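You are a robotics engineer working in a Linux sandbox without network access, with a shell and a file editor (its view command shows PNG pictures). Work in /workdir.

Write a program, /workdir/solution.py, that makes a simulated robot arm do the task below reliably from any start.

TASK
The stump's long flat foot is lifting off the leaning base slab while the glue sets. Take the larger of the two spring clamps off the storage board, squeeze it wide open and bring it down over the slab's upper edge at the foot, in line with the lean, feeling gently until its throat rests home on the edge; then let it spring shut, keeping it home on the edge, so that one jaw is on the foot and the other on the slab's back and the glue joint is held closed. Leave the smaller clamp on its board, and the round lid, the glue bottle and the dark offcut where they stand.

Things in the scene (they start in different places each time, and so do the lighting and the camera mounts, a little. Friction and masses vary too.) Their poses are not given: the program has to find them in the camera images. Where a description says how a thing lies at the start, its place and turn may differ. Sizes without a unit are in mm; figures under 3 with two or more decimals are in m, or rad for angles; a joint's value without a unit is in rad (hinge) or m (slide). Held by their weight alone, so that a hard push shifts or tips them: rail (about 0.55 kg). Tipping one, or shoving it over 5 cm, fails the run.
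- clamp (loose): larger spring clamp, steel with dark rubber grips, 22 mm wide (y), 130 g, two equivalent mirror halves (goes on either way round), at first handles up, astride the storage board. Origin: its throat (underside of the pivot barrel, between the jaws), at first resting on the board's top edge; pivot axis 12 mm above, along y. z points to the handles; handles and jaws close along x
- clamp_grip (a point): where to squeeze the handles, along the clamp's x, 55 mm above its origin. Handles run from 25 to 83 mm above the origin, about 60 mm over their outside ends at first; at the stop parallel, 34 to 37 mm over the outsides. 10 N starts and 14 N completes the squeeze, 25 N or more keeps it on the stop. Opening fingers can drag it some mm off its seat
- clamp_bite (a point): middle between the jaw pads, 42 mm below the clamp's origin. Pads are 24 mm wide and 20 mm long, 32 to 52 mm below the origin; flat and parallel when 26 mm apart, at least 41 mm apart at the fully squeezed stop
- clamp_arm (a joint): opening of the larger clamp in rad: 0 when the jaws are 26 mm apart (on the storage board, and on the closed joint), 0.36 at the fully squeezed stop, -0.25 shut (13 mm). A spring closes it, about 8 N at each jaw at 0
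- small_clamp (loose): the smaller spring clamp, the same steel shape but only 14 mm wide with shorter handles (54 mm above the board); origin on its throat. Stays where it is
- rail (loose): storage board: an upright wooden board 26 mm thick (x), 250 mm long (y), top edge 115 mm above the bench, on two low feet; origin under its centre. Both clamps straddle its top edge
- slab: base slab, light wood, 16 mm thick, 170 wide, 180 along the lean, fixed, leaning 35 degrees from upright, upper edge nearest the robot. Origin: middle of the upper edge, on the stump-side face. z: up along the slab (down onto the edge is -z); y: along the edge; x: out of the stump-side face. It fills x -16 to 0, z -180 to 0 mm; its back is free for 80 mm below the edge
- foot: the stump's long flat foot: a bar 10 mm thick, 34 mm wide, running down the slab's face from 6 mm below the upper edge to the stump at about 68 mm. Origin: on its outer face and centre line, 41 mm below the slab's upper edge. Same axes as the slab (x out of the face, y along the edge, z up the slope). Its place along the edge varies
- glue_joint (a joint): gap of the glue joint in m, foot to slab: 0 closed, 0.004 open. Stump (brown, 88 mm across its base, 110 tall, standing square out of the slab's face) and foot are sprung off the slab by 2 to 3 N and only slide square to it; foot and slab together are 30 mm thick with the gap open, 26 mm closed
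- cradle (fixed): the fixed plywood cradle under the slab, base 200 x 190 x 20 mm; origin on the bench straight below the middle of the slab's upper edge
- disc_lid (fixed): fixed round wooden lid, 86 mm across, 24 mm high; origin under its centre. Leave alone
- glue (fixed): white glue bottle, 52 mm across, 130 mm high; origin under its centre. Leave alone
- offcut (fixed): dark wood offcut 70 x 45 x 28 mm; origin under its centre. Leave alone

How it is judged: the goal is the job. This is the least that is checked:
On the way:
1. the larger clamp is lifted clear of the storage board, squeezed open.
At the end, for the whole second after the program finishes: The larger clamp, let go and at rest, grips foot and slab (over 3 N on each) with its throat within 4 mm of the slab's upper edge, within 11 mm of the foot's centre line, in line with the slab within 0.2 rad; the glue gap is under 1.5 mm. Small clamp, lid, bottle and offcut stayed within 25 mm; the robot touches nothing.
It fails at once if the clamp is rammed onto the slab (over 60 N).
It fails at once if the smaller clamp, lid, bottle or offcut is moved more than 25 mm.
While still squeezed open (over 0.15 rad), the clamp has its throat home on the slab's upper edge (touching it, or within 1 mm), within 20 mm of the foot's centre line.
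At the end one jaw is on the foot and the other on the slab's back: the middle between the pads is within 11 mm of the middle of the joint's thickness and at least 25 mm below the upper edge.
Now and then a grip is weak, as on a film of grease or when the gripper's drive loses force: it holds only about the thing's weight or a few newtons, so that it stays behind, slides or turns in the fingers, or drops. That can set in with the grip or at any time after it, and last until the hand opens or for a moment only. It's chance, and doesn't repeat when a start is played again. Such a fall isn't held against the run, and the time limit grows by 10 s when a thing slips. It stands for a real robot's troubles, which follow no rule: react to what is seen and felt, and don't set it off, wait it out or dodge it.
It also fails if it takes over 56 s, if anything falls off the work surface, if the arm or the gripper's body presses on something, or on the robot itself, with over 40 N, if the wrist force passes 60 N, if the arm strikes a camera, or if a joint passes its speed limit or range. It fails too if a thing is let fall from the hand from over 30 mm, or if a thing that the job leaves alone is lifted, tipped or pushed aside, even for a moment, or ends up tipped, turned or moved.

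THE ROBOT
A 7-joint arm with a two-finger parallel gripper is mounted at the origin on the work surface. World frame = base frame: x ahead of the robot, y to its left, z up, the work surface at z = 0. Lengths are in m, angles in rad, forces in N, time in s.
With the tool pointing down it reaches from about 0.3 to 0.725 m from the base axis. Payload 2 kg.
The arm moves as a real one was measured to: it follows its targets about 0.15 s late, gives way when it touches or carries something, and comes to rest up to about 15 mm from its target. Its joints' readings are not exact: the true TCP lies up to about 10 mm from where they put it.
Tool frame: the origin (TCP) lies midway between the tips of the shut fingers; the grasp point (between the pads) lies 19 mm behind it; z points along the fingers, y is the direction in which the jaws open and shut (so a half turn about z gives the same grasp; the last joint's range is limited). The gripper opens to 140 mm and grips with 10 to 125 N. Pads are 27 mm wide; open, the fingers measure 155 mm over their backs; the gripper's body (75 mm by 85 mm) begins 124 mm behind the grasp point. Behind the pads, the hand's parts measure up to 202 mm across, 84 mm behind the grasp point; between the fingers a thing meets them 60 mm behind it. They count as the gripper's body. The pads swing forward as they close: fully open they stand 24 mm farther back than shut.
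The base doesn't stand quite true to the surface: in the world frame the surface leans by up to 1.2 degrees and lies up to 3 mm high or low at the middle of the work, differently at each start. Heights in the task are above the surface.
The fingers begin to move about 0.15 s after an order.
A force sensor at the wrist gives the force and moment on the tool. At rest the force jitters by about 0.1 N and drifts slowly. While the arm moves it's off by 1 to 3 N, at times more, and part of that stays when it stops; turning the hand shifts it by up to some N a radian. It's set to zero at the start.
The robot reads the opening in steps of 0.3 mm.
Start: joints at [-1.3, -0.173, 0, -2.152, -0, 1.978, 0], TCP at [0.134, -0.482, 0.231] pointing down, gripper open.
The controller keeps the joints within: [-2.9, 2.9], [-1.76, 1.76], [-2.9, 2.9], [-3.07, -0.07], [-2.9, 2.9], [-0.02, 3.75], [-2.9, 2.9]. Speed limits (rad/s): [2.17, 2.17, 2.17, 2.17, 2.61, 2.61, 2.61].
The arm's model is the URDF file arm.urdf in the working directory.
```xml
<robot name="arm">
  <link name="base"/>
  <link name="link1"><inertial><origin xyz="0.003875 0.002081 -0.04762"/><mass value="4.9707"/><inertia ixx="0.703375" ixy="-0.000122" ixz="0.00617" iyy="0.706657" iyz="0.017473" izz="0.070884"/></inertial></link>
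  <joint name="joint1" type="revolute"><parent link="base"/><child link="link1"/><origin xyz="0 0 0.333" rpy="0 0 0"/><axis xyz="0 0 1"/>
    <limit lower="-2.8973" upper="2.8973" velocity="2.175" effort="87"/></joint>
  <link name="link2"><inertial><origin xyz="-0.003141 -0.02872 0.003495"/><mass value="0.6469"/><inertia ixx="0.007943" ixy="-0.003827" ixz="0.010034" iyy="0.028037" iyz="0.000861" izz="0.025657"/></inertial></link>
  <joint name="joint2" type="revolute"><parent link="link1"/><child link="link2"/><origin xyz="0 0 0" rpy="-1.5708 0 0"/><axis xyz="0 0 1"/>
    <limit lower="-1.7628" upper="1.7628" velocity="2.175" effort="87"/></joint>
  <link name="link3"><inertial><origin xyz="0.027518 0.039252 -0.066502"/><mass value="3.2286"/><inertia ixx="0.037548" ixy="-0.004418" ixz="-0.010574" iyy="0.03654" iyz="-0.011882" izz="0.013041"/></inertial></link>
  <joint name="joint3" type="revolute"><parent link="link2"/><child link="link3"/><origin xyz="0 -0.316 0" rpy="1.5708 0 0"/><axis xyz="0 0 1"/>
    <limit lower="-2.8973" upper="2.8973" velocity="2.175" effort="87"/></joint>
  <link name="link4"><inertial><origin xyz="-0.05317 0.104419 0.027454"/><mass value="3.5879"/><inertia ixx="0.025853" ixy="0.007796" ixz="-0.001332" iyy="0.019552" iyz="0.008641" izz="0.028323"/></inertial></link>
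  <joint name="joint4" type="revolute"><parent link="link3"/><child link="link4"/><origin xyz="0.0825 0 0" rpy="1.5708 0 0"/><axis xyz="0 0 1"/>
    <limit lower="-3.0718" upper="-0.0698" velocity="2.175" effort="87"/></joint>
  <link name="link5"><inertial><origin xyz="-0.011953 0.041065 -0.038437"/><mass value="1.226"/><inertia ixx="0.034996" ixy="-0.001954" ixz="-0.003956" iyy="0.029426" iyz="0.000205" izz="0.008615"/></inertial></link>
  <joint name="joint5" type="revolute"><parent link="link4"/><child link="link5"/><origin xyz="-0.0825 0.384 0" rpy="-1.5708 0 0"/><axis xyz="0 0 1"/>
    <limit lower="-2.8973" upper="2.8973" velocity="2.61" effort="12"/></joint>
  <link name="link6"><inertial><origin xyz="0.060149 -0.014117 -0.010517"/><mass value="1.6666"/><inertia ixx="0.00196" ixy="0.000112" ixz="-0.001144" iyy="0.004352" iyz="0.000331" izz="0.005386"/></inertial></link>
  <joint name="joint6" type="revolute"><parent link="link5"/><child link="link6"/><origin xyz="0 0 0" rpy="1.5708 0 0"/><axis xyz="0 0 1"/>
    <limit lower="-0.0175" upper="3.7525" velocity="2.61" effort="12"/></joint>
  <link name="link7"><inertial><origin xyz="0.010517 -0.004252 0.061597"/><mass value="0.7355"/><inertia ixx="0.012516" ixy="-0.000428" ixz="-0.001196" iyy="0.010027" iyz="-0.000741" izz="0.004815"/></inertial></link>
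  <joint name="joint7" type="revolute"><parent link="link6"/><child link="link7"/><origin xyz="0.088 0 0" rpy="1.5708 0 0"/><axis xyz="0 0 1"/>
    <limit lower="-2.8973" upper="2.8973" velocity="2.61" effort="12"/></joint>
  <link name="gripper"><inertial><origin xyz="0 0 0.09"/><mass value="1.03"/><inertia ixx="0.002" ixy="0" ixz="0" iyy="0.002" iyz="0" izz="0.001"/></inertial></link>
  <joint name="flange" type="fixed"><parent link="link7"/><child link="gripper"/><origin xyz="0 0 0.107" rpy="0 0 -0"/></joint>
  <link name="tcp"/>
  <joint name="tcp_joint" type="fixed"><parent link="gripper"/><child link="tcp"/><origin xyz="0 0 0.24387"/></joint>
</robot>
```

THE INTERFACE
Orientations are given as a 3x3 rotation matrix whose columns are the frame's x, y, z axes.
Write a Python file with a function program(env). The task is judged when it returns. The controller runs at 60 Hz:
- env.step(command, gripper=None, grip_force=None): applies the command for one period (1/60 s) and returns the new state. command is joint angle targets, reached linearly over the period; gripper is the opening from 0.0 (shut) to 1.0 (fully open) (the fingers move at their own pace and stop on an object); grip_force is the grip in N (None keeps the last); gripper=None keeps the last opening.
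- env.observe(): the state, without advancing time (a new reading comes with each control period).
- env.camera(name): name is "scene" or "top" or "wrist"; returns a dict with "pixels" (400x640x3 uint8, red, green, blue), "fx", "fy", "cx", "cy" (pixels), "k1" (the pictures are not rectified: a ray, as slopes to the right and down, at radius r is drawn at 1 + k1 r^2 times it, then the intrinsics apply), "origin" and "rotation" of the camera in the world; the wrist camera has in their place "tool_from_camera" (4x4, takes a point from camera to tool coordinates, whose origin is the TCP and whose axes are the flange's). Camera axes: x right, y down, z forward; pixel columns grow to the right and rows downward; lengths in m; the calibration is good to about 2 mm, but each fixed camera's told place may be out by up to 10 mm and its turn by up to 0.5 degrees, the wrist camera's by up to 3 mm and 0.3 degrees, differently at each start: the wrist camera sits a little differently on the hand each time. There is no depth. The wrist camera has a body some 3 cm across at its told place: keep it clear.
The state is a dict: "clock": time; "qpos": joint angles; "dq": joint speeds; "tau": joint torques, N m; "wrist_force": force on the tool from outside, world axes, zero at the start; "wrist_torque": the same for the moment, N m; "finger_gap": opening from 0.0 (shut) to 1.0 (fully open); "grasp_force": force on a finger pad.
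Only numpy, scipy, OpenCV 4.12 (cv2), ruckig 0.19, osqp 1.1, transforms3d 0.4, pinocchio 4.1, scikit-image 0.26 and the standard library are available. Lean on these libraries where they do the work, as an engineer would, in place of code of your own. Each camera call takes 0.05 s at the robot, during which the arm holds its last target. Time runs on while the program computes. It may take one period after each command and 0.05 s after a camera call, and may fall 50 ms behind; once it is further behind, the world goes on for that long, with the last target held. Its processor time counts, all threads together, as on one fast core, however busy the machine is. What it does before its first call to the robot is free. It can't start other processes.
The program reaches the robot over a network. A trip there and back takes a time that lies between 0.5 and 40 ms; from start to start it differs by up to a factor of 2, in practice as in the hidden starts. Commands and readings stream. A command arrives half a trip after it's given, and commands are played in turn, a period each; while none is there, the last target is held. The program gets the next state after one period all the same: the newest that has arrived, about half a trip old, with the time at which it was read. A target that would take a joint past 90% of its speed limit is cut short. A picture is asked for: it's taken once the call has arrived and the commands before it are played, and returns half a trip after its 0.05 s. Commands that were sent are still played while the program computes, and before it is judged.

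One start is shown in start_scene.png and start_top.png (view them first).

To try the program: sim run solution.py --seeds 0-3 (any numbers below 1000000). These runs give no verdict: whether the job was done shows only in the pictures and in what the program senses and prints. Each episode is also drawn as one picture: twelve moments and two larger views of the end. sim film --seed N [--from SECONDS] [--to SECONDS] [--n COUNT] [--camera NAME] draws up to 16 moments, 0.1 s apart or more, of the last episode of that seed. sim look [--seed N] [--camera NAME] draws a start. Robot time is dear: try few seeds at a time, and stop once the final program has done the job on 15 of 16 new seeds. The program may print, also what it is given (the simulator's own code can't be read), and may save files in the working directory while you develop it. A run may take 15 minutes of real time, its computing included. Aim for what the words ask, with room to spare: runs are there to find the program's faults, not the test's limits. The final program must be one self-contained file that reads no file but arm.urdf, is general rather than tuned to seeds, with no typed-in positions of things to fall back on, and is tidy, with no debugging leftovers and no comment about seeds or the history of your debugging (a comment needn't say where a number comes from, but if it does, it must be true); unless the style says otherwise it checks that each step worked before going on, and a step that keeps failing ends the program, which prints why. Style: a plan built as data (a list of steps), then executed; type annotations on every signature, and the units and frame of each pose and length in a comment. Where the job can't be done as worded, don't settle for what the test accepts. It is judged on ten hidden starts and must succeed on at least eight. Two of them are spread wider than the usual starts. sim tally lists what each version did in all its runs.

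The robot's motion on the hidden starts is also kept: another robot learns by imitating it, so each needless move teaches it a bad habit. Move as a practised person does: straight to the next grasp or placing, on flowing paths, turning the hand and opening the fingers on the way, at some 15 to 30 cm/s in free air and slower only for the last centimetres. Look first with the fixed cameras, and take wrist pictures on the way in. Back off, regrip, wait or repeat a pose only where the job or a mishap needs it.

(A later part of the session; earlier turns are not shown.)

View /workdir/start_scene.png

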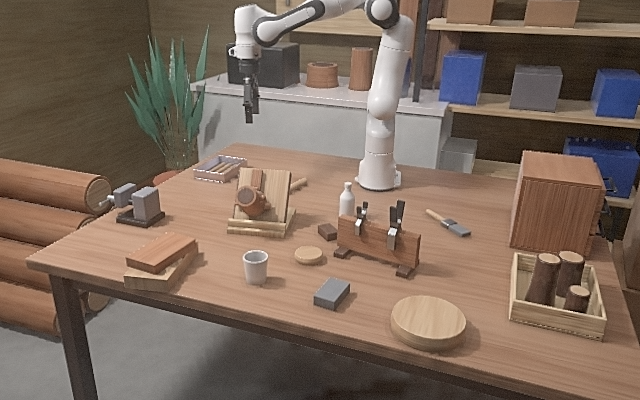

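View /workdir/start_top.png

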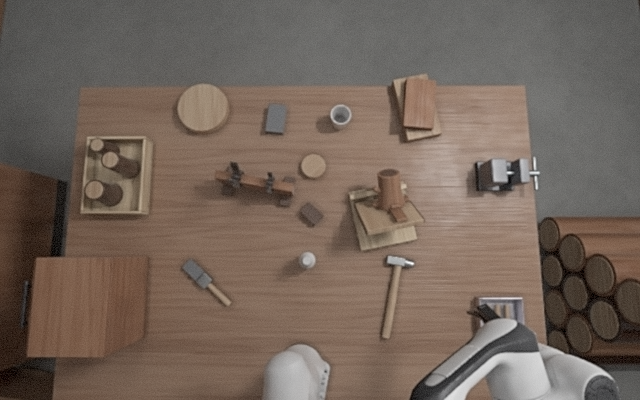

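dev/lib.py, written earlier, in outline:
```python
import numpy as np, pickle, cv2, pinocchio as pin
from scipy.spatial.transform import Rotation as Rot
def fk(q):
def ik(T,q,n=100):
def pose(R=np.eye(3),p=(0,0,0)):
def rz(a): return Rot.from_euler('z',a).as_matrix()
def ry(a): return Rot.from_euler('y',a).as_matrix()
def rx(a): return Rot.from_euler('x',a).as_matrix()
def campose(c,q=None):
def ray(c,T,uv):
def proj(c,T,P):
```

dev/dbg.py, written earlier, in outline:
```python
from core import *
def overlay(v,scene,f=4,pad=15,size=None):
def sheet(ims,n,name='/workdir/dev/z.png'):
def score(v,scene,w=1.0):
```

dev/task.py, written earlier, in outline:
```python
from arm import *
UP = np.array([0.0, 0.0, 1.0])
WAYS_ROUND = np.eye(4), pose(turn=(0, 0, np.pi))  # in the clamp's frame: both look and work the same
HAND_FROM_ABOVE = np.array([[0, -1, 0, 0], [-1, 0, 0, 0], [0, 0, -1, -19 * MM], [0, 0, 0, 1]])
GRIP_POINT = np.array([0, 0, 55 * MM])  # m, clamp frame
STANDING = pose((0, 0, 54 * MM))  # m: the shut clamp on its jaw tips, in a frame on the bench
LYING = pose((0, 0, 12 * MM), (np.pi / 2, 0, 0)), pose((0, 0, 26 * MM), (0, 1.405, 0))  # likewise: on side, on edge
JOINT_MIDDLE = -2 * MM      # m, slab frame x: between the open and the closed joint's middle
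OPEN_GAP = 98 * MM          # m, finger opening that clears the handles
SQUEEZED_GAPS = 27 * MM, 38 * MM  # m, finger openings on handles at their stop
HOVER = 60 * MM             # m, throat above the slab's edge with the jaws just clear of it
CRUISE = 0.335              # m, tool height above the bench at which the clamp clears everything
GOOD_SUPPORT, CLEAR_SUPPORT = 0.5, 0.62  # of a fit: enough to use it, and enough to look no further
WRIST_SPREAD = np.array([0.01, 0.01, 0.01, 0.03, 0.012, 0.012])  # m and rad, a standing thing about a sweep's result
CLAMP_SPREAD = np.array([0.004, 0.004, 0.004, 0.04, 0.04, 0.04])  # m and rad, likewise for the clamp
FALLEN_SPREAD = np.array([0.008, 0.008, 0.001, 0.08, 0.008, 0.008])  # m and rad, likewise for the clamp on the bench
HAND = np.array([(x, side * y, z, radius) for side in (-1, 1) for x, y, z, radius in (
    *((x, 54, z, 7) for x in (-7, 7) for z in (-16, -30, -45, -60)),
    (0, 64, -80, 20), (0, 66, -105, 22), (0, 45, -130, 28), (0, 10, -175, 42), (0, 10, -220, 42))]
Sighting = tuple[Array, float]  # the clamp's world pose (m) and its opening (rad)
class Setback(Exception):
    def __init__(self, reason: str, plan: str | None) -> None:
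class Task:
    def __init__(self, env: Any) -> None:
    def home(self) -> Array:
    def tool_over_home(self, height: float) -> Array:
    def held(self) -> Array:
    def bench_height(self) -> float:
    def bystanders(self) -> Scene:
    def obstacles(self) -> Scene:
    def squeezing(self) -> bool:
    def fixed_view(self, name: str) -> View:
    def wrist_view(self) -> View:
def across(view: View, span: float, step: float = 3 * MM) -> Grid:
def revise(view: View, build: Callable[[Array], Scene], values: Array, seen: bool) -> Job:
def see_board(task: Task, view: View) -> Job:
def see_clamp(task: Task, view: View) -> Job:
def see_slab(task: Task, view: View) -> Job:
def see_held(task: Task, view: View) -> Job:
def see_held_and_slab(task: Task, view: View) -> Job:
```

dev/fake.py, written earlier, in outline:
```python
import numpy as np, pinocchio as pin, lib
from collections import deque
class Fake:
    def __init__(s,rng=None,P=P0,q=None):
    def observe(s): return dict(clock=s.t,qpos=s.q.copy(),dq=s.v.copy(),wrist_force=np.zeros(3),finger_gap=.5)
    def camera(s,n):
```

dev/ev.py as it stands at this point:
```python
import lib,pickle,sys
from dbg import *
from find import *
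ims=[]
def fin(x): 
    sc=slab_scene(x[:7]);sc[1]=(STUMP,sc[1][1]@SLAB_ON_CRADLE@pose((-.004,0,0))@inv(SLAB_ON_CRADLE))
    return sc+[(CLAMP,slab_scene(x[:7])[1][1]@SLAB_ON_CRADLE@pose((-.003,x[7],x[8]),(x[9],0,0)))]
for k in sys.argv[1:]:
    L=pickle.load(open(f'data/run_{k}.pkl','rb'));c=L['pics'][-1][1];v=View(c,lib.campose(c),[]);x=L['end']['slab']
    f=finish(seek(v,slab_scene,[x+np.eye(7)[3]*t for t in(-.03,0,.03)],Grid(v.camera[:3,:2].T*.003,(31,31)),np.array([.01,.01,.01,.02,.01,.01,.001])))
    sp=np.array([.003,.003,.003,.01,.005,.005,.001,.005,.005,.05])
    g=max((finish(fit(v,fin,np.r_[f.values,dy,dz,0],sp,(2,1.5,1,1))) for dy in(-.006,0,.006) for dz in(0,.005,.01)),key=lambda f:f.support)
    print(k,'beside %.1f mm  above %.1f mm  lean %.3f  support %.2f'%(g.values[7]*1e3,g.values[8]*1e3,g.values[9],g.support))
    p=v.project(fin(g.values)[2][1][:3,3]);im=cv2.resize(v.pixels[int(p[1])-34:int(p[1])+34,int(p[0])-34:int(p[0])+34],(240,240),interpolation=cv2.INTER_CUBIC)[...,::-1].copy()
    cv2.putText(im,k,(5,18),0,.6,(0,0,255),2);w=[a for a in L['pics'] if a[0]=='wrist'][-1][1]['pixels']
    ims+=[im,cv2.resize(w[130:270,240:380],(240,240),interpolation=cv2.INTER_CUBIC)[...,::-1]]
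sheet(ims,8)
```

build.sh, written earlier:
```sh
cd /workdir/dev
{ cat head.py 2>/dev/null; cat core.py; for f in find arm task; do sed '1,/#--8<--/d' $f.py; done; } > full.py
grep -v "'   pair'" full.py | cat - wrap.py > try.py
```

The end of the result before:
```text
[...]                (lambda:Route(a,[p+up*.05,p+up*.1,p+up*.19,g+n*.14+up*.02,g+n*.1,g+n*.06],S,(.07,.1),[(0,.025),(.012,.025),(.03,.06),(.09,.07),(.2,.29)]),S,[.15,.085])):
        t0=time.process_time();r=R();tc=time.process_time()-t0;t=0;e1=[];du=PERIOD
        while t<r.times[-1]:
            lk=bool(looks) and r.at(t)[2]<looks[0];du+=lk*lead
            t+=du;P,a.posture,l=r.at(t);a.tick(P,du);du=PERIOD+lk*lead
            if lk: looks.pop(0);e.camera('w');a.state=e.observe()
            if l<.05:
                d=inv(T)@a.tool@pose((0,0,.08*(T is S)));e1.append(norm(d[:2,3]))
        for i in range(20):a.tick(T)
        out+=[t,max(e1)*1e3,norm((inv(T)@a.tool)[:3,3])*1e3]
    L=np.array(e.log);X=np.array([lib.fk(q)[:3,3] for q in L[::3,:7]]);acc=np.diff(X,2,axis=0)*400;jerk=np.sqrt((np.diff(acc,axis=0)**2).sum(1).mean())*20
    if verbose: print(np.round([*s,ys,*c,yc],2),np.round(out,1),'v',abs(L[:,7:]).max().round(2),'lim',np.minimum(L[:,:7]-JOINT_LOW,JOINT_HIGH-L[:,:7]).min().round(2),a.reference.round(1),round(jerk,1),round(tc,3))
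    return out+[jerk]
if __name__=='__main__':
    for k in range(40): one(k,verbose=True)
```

```bash
cd /workdir/dev; export OMP_NUM_THREADS=1 OPENBLAS_NUM_THREADS=1; cat > tr.py <<'E'
import lib,pickle,sys
from dbg import *
from task import *
from fake import Fake
import task as TK, find as F
F.DBG=lambda *a:0
G=TK.glide
for k in range(int(sys.argv[1]),int(sys.argv[2])):
    rng=np.random.default_rng(k)
    d=pickle.load(open(f'data/start_{k}.pkl','rb'))
    class E(Fake):
        def camera(s,n): return d[n]
        def observe(s): return dict(Fake.observe(s),finger_gap=1. if s.t==0 else .37)
    e=E(rng);t=Task(e);survey(t);a=t.arm;o=[]
    def gl(task,route,goal=None,looks=(),watch=None,touch=0):
        n=len(e.log);G(task,route,goal);L=np.array(e.log[n:]);X=np.array([lib.fk(q)[:3,3] for q in L[:,:7]])
        off=norm(X[:,None]-route.points,axis=2).min(1)
        o.append('%s %.1fs %d/%dmm v%.1f'%(sys._getframe(1).f_code.co_name[:5],route.times[-1],off.max()*1e3,off[-20:].max()*1e3,abs(L[:,7:]).max()))
    TK.glide=gl
    def cf(task): task.in_hand=inv(task.grasp);halt(task)
    TK.close_fingers=cf
    t.board_seen=t.slab_seen=True
    reach(t);cf(t);carry(t);print(k,' | '.join(o))
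    B,H=t.clamp[:3,3].copy(),t.home()[:3,3]-(.04,0,0)
    for rep in range(2):
        o.clear()
        for _ in range(200):
            p=B+rng.uniform(0,1.1)*(H-B)+rng.normal(0,.04,3);p[2]=0
            c=pose(p,(0,0,rng.uniform(0,6.28)))@LYING[int(rep==1 and k%2)]
            pts=apply(c,clamp_body(SHUT).points)
            if min(b.distance(apply(inv(f),pts)).min() for b,f in t.obstacles())>0: break
        t.clamp=t.lost_at=c;t.clamp_opening=SHUT;t.blocked=[];n=0;t0=e.t
        TK.seek_fallen=lambda *x:None;t.wrist_view=lambda:View(d['wrist'],np.eye(4),[])
        try:
            look_down(t,-.08,0)
            while t.clamp[2,2]<.6 and n<3:
                pinch(t);set_down(t);n+=1;back_off(t,.08);halt(t)
            reach_again(t);cf(t);carry(t);r='ok'
        except Setback as x: r=str(x)[:22]
        print('   ',n,r,'%.0f s'%(e.t-t0),' | '.join(x for x in o if x[:4]!='back'))
E
(python tr.py 0 4 >a1 & python tr.py 4 8 >a2 & python tr.py 8 12 > a3 & python tr.py 12 16 >a4; wait); cat a1 a2 a3 a4; rm a?
```

```text
0 reach 3.8s 2/2mm v0.8 | carry 4.2s 6/1mm v1.1
    0 the hand has no room t 3 s look_ 2.4s 6/0mm v1.1
    2 ok 26 s look_ 1.2s 2/0mm v0.3 | try_r 3.2s 2/1mm v1.1 | set_d 4.1s 2/1mm v1.1 | try_r 3.7s 2/0mm v0.9 | set_d 4.4s 4/1mm v1.2 | try_r 2.5s 2/0mm v1.1 | carry 3.3s 4/1mm v0.9
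1 reach 4.7s 2/1mm v0.8 | carry 4.0s 3/1mm v0.7
    1 ok 18 s look_ 1.7s 4/1mm v1.1 | try_r 2.7s 4/1mm v1.1 | set_d 5.7s 3/1mm v1.2 | try_r 2.7s 4/1mm v1.1 | carry 3.7s 2/0mm v1.1
    0 the hand has no room t 2 s look_ 2.0s 5/1mm v1.1
2 reach 4.0s 2/1mm v1.0 | carry 3.6s 6/1mm v1.1
    0 the hand has no room t 2 s look_ 1.6s 4/0mm v1.1
    2 ok 28 s look_ 1.5s 1/0mm v0.3 | try_r 3.5s 2/0mm v1.1 | set_d 4.9s 2/1mm v1.1 | try_r 3.7s 1/0mm v1.2 | set_d 5.4s 1/1mm v1.2 | try_r 2.7s 1/0mm v1.1 | carry 3.4s 3/1mm v1.0
3 reach 4.7s 2/1mm v0.9 | carry 4.0s 4/2mm v0.7
    0 the hand has no room t 2 s look_ 1.6s 5/1mm v1.1
    2 ok 25 s look_ 1.2s 1/1mm v0.3 | try_r 2.8s 1/0mm v1.1 | set_d 4.5s 3/1mm v1.1 | try_r 1.4s 2/0mm v0.6 | set_d 5.4s 3/1mm v1.1 | try_r 3.4s 3/0mm v1.1 | carry 3.6s 4/1mm v0.8
4 reach 3.4s 5/3mm v1.0 | carry 4.6s 8/1mm v1.2
    1 ok 17 s look_ 2.4s 4/1mm v1.1 | try_r 2.6s 5/2mm v1.1 | set_d 4.4s 5/1mm v1.2 | try_r 2.6s 3/1mm v1.1 | carry 3.6s 3/1mm v0.7
    1 ok 19 s look_ 2.7s 6/1mm v1.1 | try_r 2.6s 4/1mm v1.1 | set_d 5.2s 6/1mm v1.2 | try_r 2.9s 3/0mm v1.1 | carry 3.9s 4/1mm v0.8
5 reach 4.9s 2/1mm v0.9 | carry 3.7s 8/1mm v1.2
    2 ok 25 s look_ 2.0s 4/0mm v1.1 | try_r 2.5s 4/0mm v1.1 | set_d 4.4s 4/1mm v1.2 | try_r 1.5s 1/0mm v0.9 | set_d 5.5s 1/1mm v1.2 | try_r 2.5s 2/0mm v1.1 | carry 3.5s 6/2mm v1.1
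    2 ok 30 s look_ 1.8s 5/1mm v1.1 | try_r 3.7s 1/1mm v1.2 | set_d 5.0s 2/1mm v1.2 | try_r 3.6s 2/0mm v1.0 | set_d 5.5s 1/1mm v1.2 | try_r 3.3s 4/1mm v1.1 | carry 3.5s 5/2mm v1.1
6 reach 3.8s 3/2mm v0.7 | carry 3.7s 10/2mm v1.1
    2 ok 28 s look_ 2.2s 4/0mm v1.1 | try_r 2.2s 3/0mm v1.1 | set_d 5.2s 3/2mm v1.2 | try_r 3.8s 4/1mm v1.1 | set_d 5.0s 5/1mm v1.2 | try_r 2.9s 3/0mm v1.1 | carry 3.3s 6/2mm v1.1
    2 ok 30 s look_ 2.2s 5/0mm v1.1 | try_r 4.4s 2/0mm v1.1 | set_d 4.9s 2/1mm v1.1 | try_r 3.7s 2/1mm v0.8 | set_d 5.7s 4/1mm v1.2 | try_r 2.5s 4/0mm v1.1 | carry 3.5s 8/2mm v1.1
7 reach 4.5s 2/1mm v0.8 | carry 4.2s 4/1mm v0.9
    2 ok 28 s look_ 2.4s 6/0mm v1.1 | try_r 3.6s 2/1mm v1.1 | set_d 4.1s 3/1mm v0.7 | try_r 3.7s 2/0mm v0.7 | set_d 4.6s 3/1mm v1.2 | try_r 2.8s 3/0mm v1.1 | carry 3.8s 2/2mm v1.1
    2 ok 27 s look_ 1.6s 5/0mm v1.1 | try_r 2.5s 1/1mm v1.1 | set_d 4.7s 3/1mm v0.8 | try_r 3.6s 1/0mm v1.1 | set_d 4.1s 4/1mm v1.2 | try_r 3.7s 1/0mm v1.1 | carry 3.8s 3/2mm v0.8
8 reach 3.6s 2/1mm v0.9 | carry 3.4s 6/1mm v1.1
    2 ok 25 s look_ 2.0s 4/0mm v1.1 | try_r 2.7s 2/0mm v1.1 | set_d 4.1s 3/1mm v1.1 | try_r 2.0s 1/0mm v1.1 | set_d 5.1s 4/1mm v1.2 | try_r 2.9s 2/0mm v1.1 | carry 3.1s 6/2mm v1.1
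    2 ok 25 s look_ 2.0s 5/1mm v1.1 | try_r 3.1s 1/0mm v1.1 | set_d 4.1s 3/1mm v1.0 | try_r 2.0s 1/0mm v1.1 | set_d 5.1s 4/1mm v1.2 | try_r 2.9s 2/0mm v1.1 | carry 3.1s 6/2mm v1.1
9 reach 4.5s 3/2mm v0.8 | carry 3.6s 3/1mm v0.8
    0 the hand has no room t 2 s look_ 1.6s 4/2mm v1.1
    0 the hand has no room t 2 s look_ 1.4s 1/1mm v0.3
10 reach 3.3s 2/1mm v0.7 | carry 3.8s 4/1mm v0.7
    2 ok 27 s look_ 2.1s 4/1mm v1.1 | try_r 3.6s 2/1mm v1.1 | set_d 4.1s 3/1mm v1.0 | try_r 2.5s 2/1mm v1.1 | set_d 5.6s 31/1mm v1.8 | try_r 2.5s 3/1mm v1.1 | carry 3.4s 4/0mm v1.0
    0 the hand has no room t 3 s look_ 2.3s 5/1mm v1.1
11 reach 3.6s 1/0mm v1.0 | carry 3.7s 2/1mm v1.1
    2 ok 26 s look_ 2.1s 5/0mm v1.1 | try_r 2.2s 3/0mm v0.7 | set_d 5.0s 1/1mm v1.1 | try_r 2.4s 2/0mm v1.1 | set_d 5.3s 3/1mm v1.1 | try_r 2.5s 2/0mm v1.1 | carry 3.4s 4/1mm v1.1
    0 the hand has no room t 3 s look_ 2.4s 5/0mm v1.1
12 reach 4.5s 2/1mm v0.9 | carry 4.3s 2/1mm v0.7
    1 ok 18 s look_ 2.2s 5/1mm v1.1 | try_r 3.4s 19/1mm v1.7 | set_d 4.7s 38/1mm v1.8 | try_r 2.5s 2/0mm v1.1 | carry 3.3s 5/1mm v1.1
    1 ok 17 s look_ 2.2s 5/1mm v1.1 | try_r 2.7s 3/1mm v1.1 | set_d 4.2s 4/1mm v1.2 | try_r 2.5s 2/0mm v1.1 | carry 3.3s 5/1mm v1.1
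13 reach 4.9s 3/1mm v0.8 | carry 4.1s 6/2mm v1.0
    2 ok 25 s look_ 1.5s 4/3mm v1.1 | try_r 2.4s 2/1mm v1.1 | set_d 4.8s 5/1mm v0.7 | try_r 3.7s 3/1mm v0.9 | set_d 4.3s 5/1mm v1.1 | try_r 2.4s 2/0mm v1.1 | carry 3.4s 7/1mm v1.1
    0 the hand has no room t 2 s look_ 1.7s 5/1mm v1.1
14 reach 4.4s 3/1mm v0.8 | carry 3.9s 4/1mm v0.7
    2 ok 28 s look_ 1.9s 5/1mm v1.1 | try_r 2.3s 2/1mm v1.1 | set_d 4.9s 3/1mm v0.7 | try_r 3.7s 3/1mm v0.7 | set_d 4.6s 5/1mm v1.2 | try_r 2.7s 3/1mm v1.1 | carry 4.8s 3/1mm v0.9
    0 the hand has no room t 2 s look_ 2.1s 5/1mm v1.1
15 reach 3.3s 3/1mm v0.6 | carry 4.4s 5/1mm v0.8
    2 ok 27 s look_ 2.3s 4/1mm v1.1 | try_r 3.4s 2/0mm v1.1 | set_d 4.1s 3/1mm v0.9 | try_r 2.1s 3/1mm v1.1 | set_d 4.5s 4/1mm v1.2 | try_r 2.8s 4/0mm v1.1 | carry 4.5s 3/1mm v1.1
    2 ok 29 s look_ 2.6s 5/1mm v1.1 | try_r 3.6s 1/0mm v1.1 | set_d 4.7s 3/1mm v1.1 | try_r 2.4s 1/0mm v1.1 | set_d 5.3s 4/1mm v1.2 | try_r 3.7s 2/0mm v1.1 | carry 3.8s 4/1mm v0.7
```

```bash
cd /workdir/dev; sh build.sh; cd ..; echo '{"v":0,"fault":{"step":"carry","after":1.9,"for":0.3,"gap":95,"hide":1}}' > dev/cfg.json; sim run dev/try.py --seeds 9; echo '{"v":0,"fault":{"step":"carry","after":0.05,"for":0.3,"gap":95,"hide":1}}' > dev/cfg.json; sim run dev/try.py --seeds 7;  echo '{"v":0,"fault":{"step":"seat","after":0.4,"for":0.3,"gap":95,"hide":1}}' > dev/cfg.json; sim run dev/try.py --seeds 8
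```

```text
seed 9: ran (46.88 s, 2.98 s of it while the program computed)
  peaks (forces smoothed over 0.04 s; joint_speed as a share of its limit): {'wrist_N': 13.55, 'joint_speed': 0.53}
  printed:
       5.77 squeeze [ 0.3  0.   0.   1.5 -1.4  0.5] F [-0.1 -0.1 -0.4] gap 31.6
       FAULT 7.6833
    8.3 s, carry the clamp to the slab: the clamp slipped
    10.5 s, reach for it again: the clamp is lying down
    24.5 s, reach for it again: the clamp is lying down
       38.75 squeeze [ 2.1  0.   0.  -3.1 -2.1  1.4] F [-0. -0.  1.] gap 32.4
       43.33 seat [-2.4 -1.6  5.4 -6.6  3.5 -1.9] F [-0.4  1.4  7. ] gap 32.4
       44.33 release [-1.8 -1.3 -6.6 -8.7  1.  -5.6] F [ 0.7 -0.2  1.3] gap 73.1
       front [-0.2 -0.1  4.3] 0.71
       final [ 0.3 -1.1  9.8  0.   0.3 -4.9]
    45.1 s: the clamp is on the joint.
    saved 27
seed 9 drawn, picture: /workdir/pics/film_46_9.png
1 run
seed 7: ran (19.27 s, 1.07 s of it while the program computed)
  peaks (forces smoothed over 0.04 s; joint_speed as a share of its limit): {'wrist_N': 12.02, 'joint_speed': 0.37}
  printed:
       5.81 squeeze [ 0.5  0.   0.   2.  -0.9  2.4] F [-0.3  0.1 -0.2] gap 31.6
       FAULT 5.875
    6.5 s, carry the clamp to the slab: the clamp slipped
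       9.81 squeeze [ 0.1 -0.   0.  -3.3 -0.9 -1.9] F [-0.2 -0.2 -1.1] gap 31.6
       15.69 seat [ 3.6  1.8  6.6  8.7  4.2 -4. ] F [ 4.4 -4.  11.3] gap 31.6
       16.71 release [-0.3  2.  -3.8 11.6 13.3 -5.2] F [-1.3 -0.1  1. ] gap 73.1
       front [-6.4  1.7 -2.5] 0.74
       final [-0.5  2.  10.9 -4.3  8.6  8.4]
    17.5 s: the clamp is on the joint.
    saved 28
seed 7 drawn, picture: /workdir/pics/film_47_7.png
1 run
seed 8: ran (18.84 s, 1.07 s of it while the program computed)
  peaks (forces smoothed over 0.04 s; joint_speed as a share of its limit): {'wrist_N': 11.6, 'joint_speed': 0.52}
  printed:
       4.82 squeeze [-0.1 -0.  -0.   1.6 -0.6  1.3] F [-0.2  0.3 -0.4] gap 31.6
       FAULT 8.6167
    9.2 s, feel the throat home: the clamp slipped
       12.35 squeeze [-0.3  0.   0.  -2.5  3.2 -1.1] F [-0.6  0.6 -0.6] gap 31.6
       15.26 seat [ 0.6 -1.4  2.9 -5.6  1.6 -2.3] F [-5.2 -1.5 10.5] gap 31.6
       16.24 release [ 2.  -0.3 -7.2  1.7 -3.3 -2.5] F [ 0.5 -0.6  1.4] gap 70.5
       front [-2.6 -0.   3.5] 0.69
       final [-0.3 -1.4  6.4 -6.5 -4.8 -4.5]
    17.1 s: the clamp is on the joint.
    saved 29
seed 8 drawn, picture: /workdir/pics/film_48_8.png
1 run
```

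View /workdir/pics/film_46_9.png

```bash
cd /workdir/dev; export OMP_NUM_THREADS=1; python - <<'E'
import pickle
L=pickle.load(open('data/run_27.pkl','rb'));print(L['marks'])
E
python ev.py 27 28 29 22 21 20
```

View /workdir/dev/z.png

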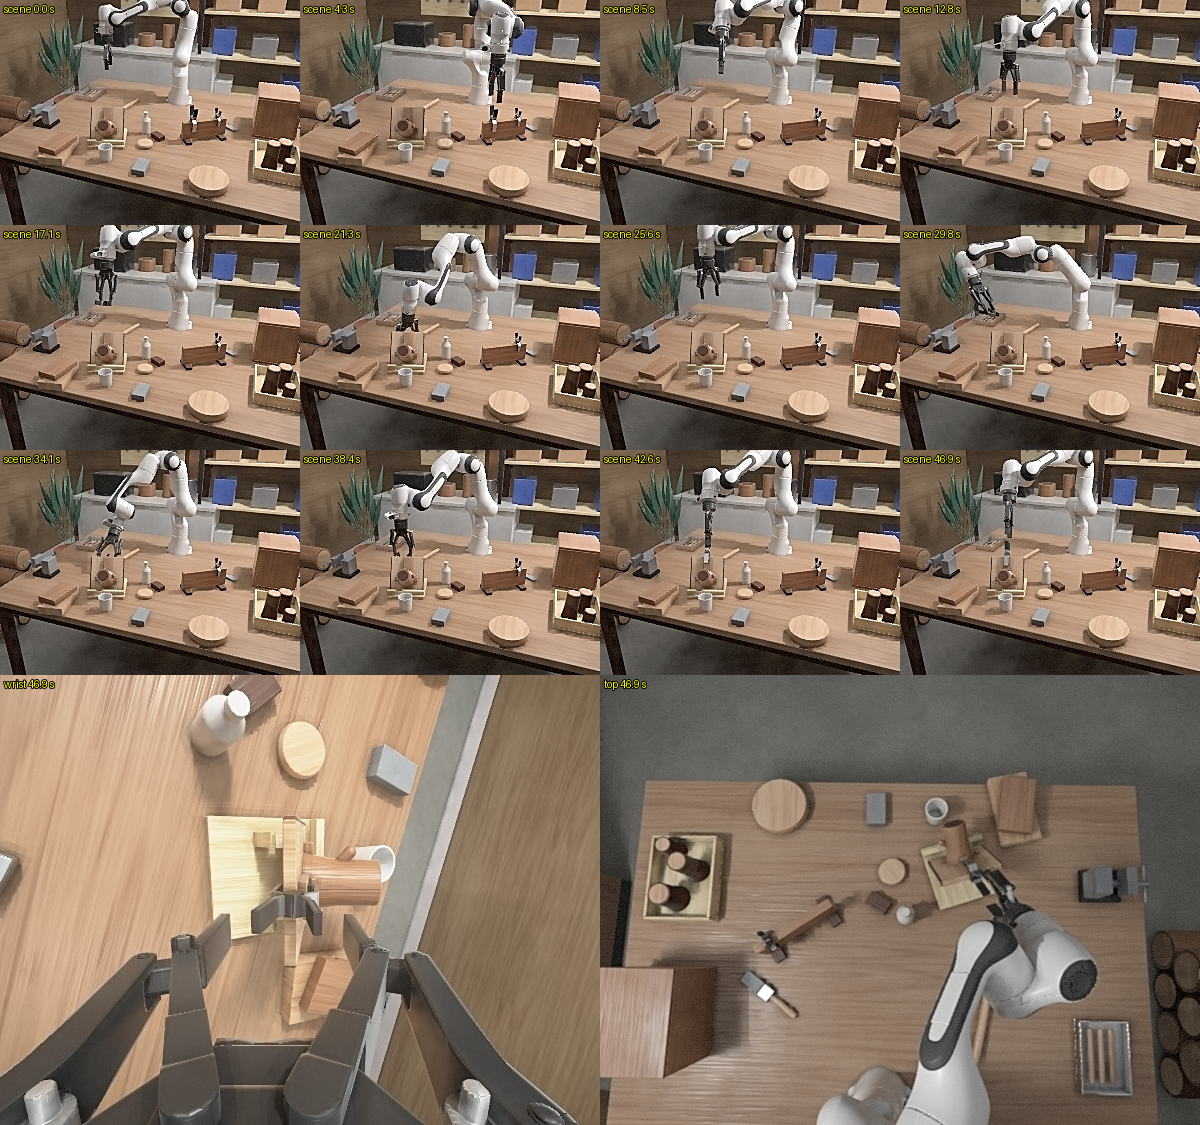

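```text
[('survey', 0), ('reach', 0), ('squeeze', 5.25), ('carry', 5.7667), ('search', 8.5167), ('reach_again', 10.4333), ('pinch', 11.625), ('set_down', 15.3667), ('search', 20.6917), ('reach_again', 24.4583), ('pinch', 25.6333), ('set_down', 28.6), ('search', 33.5), ('reach_again', 34.95), ('squeeze', 38.2333), ('carry', 38.75), ('seat', 41.4583), ('release', 43.3333), ('withdraw', 44.3333)]
27 beside -3.1 mm  above -0.8 mm  lean 0.024  support 0.71
28 beside -6.3 mm  above 1.4 mm  lean -0.003  support 0.74
29 beside -1.7 mm  above -1.0 mm  lean -0.002  support 0.72
22 beside -0.0 mm  above -0.3 mm  lean -0.033  support 0.70
21 beside -2.2 mm  above 0.3 mm  lean -0.030  support 0.71
20 beside 1.6 mm  above 0.3 mm  lean -0.044  support 0.71
```

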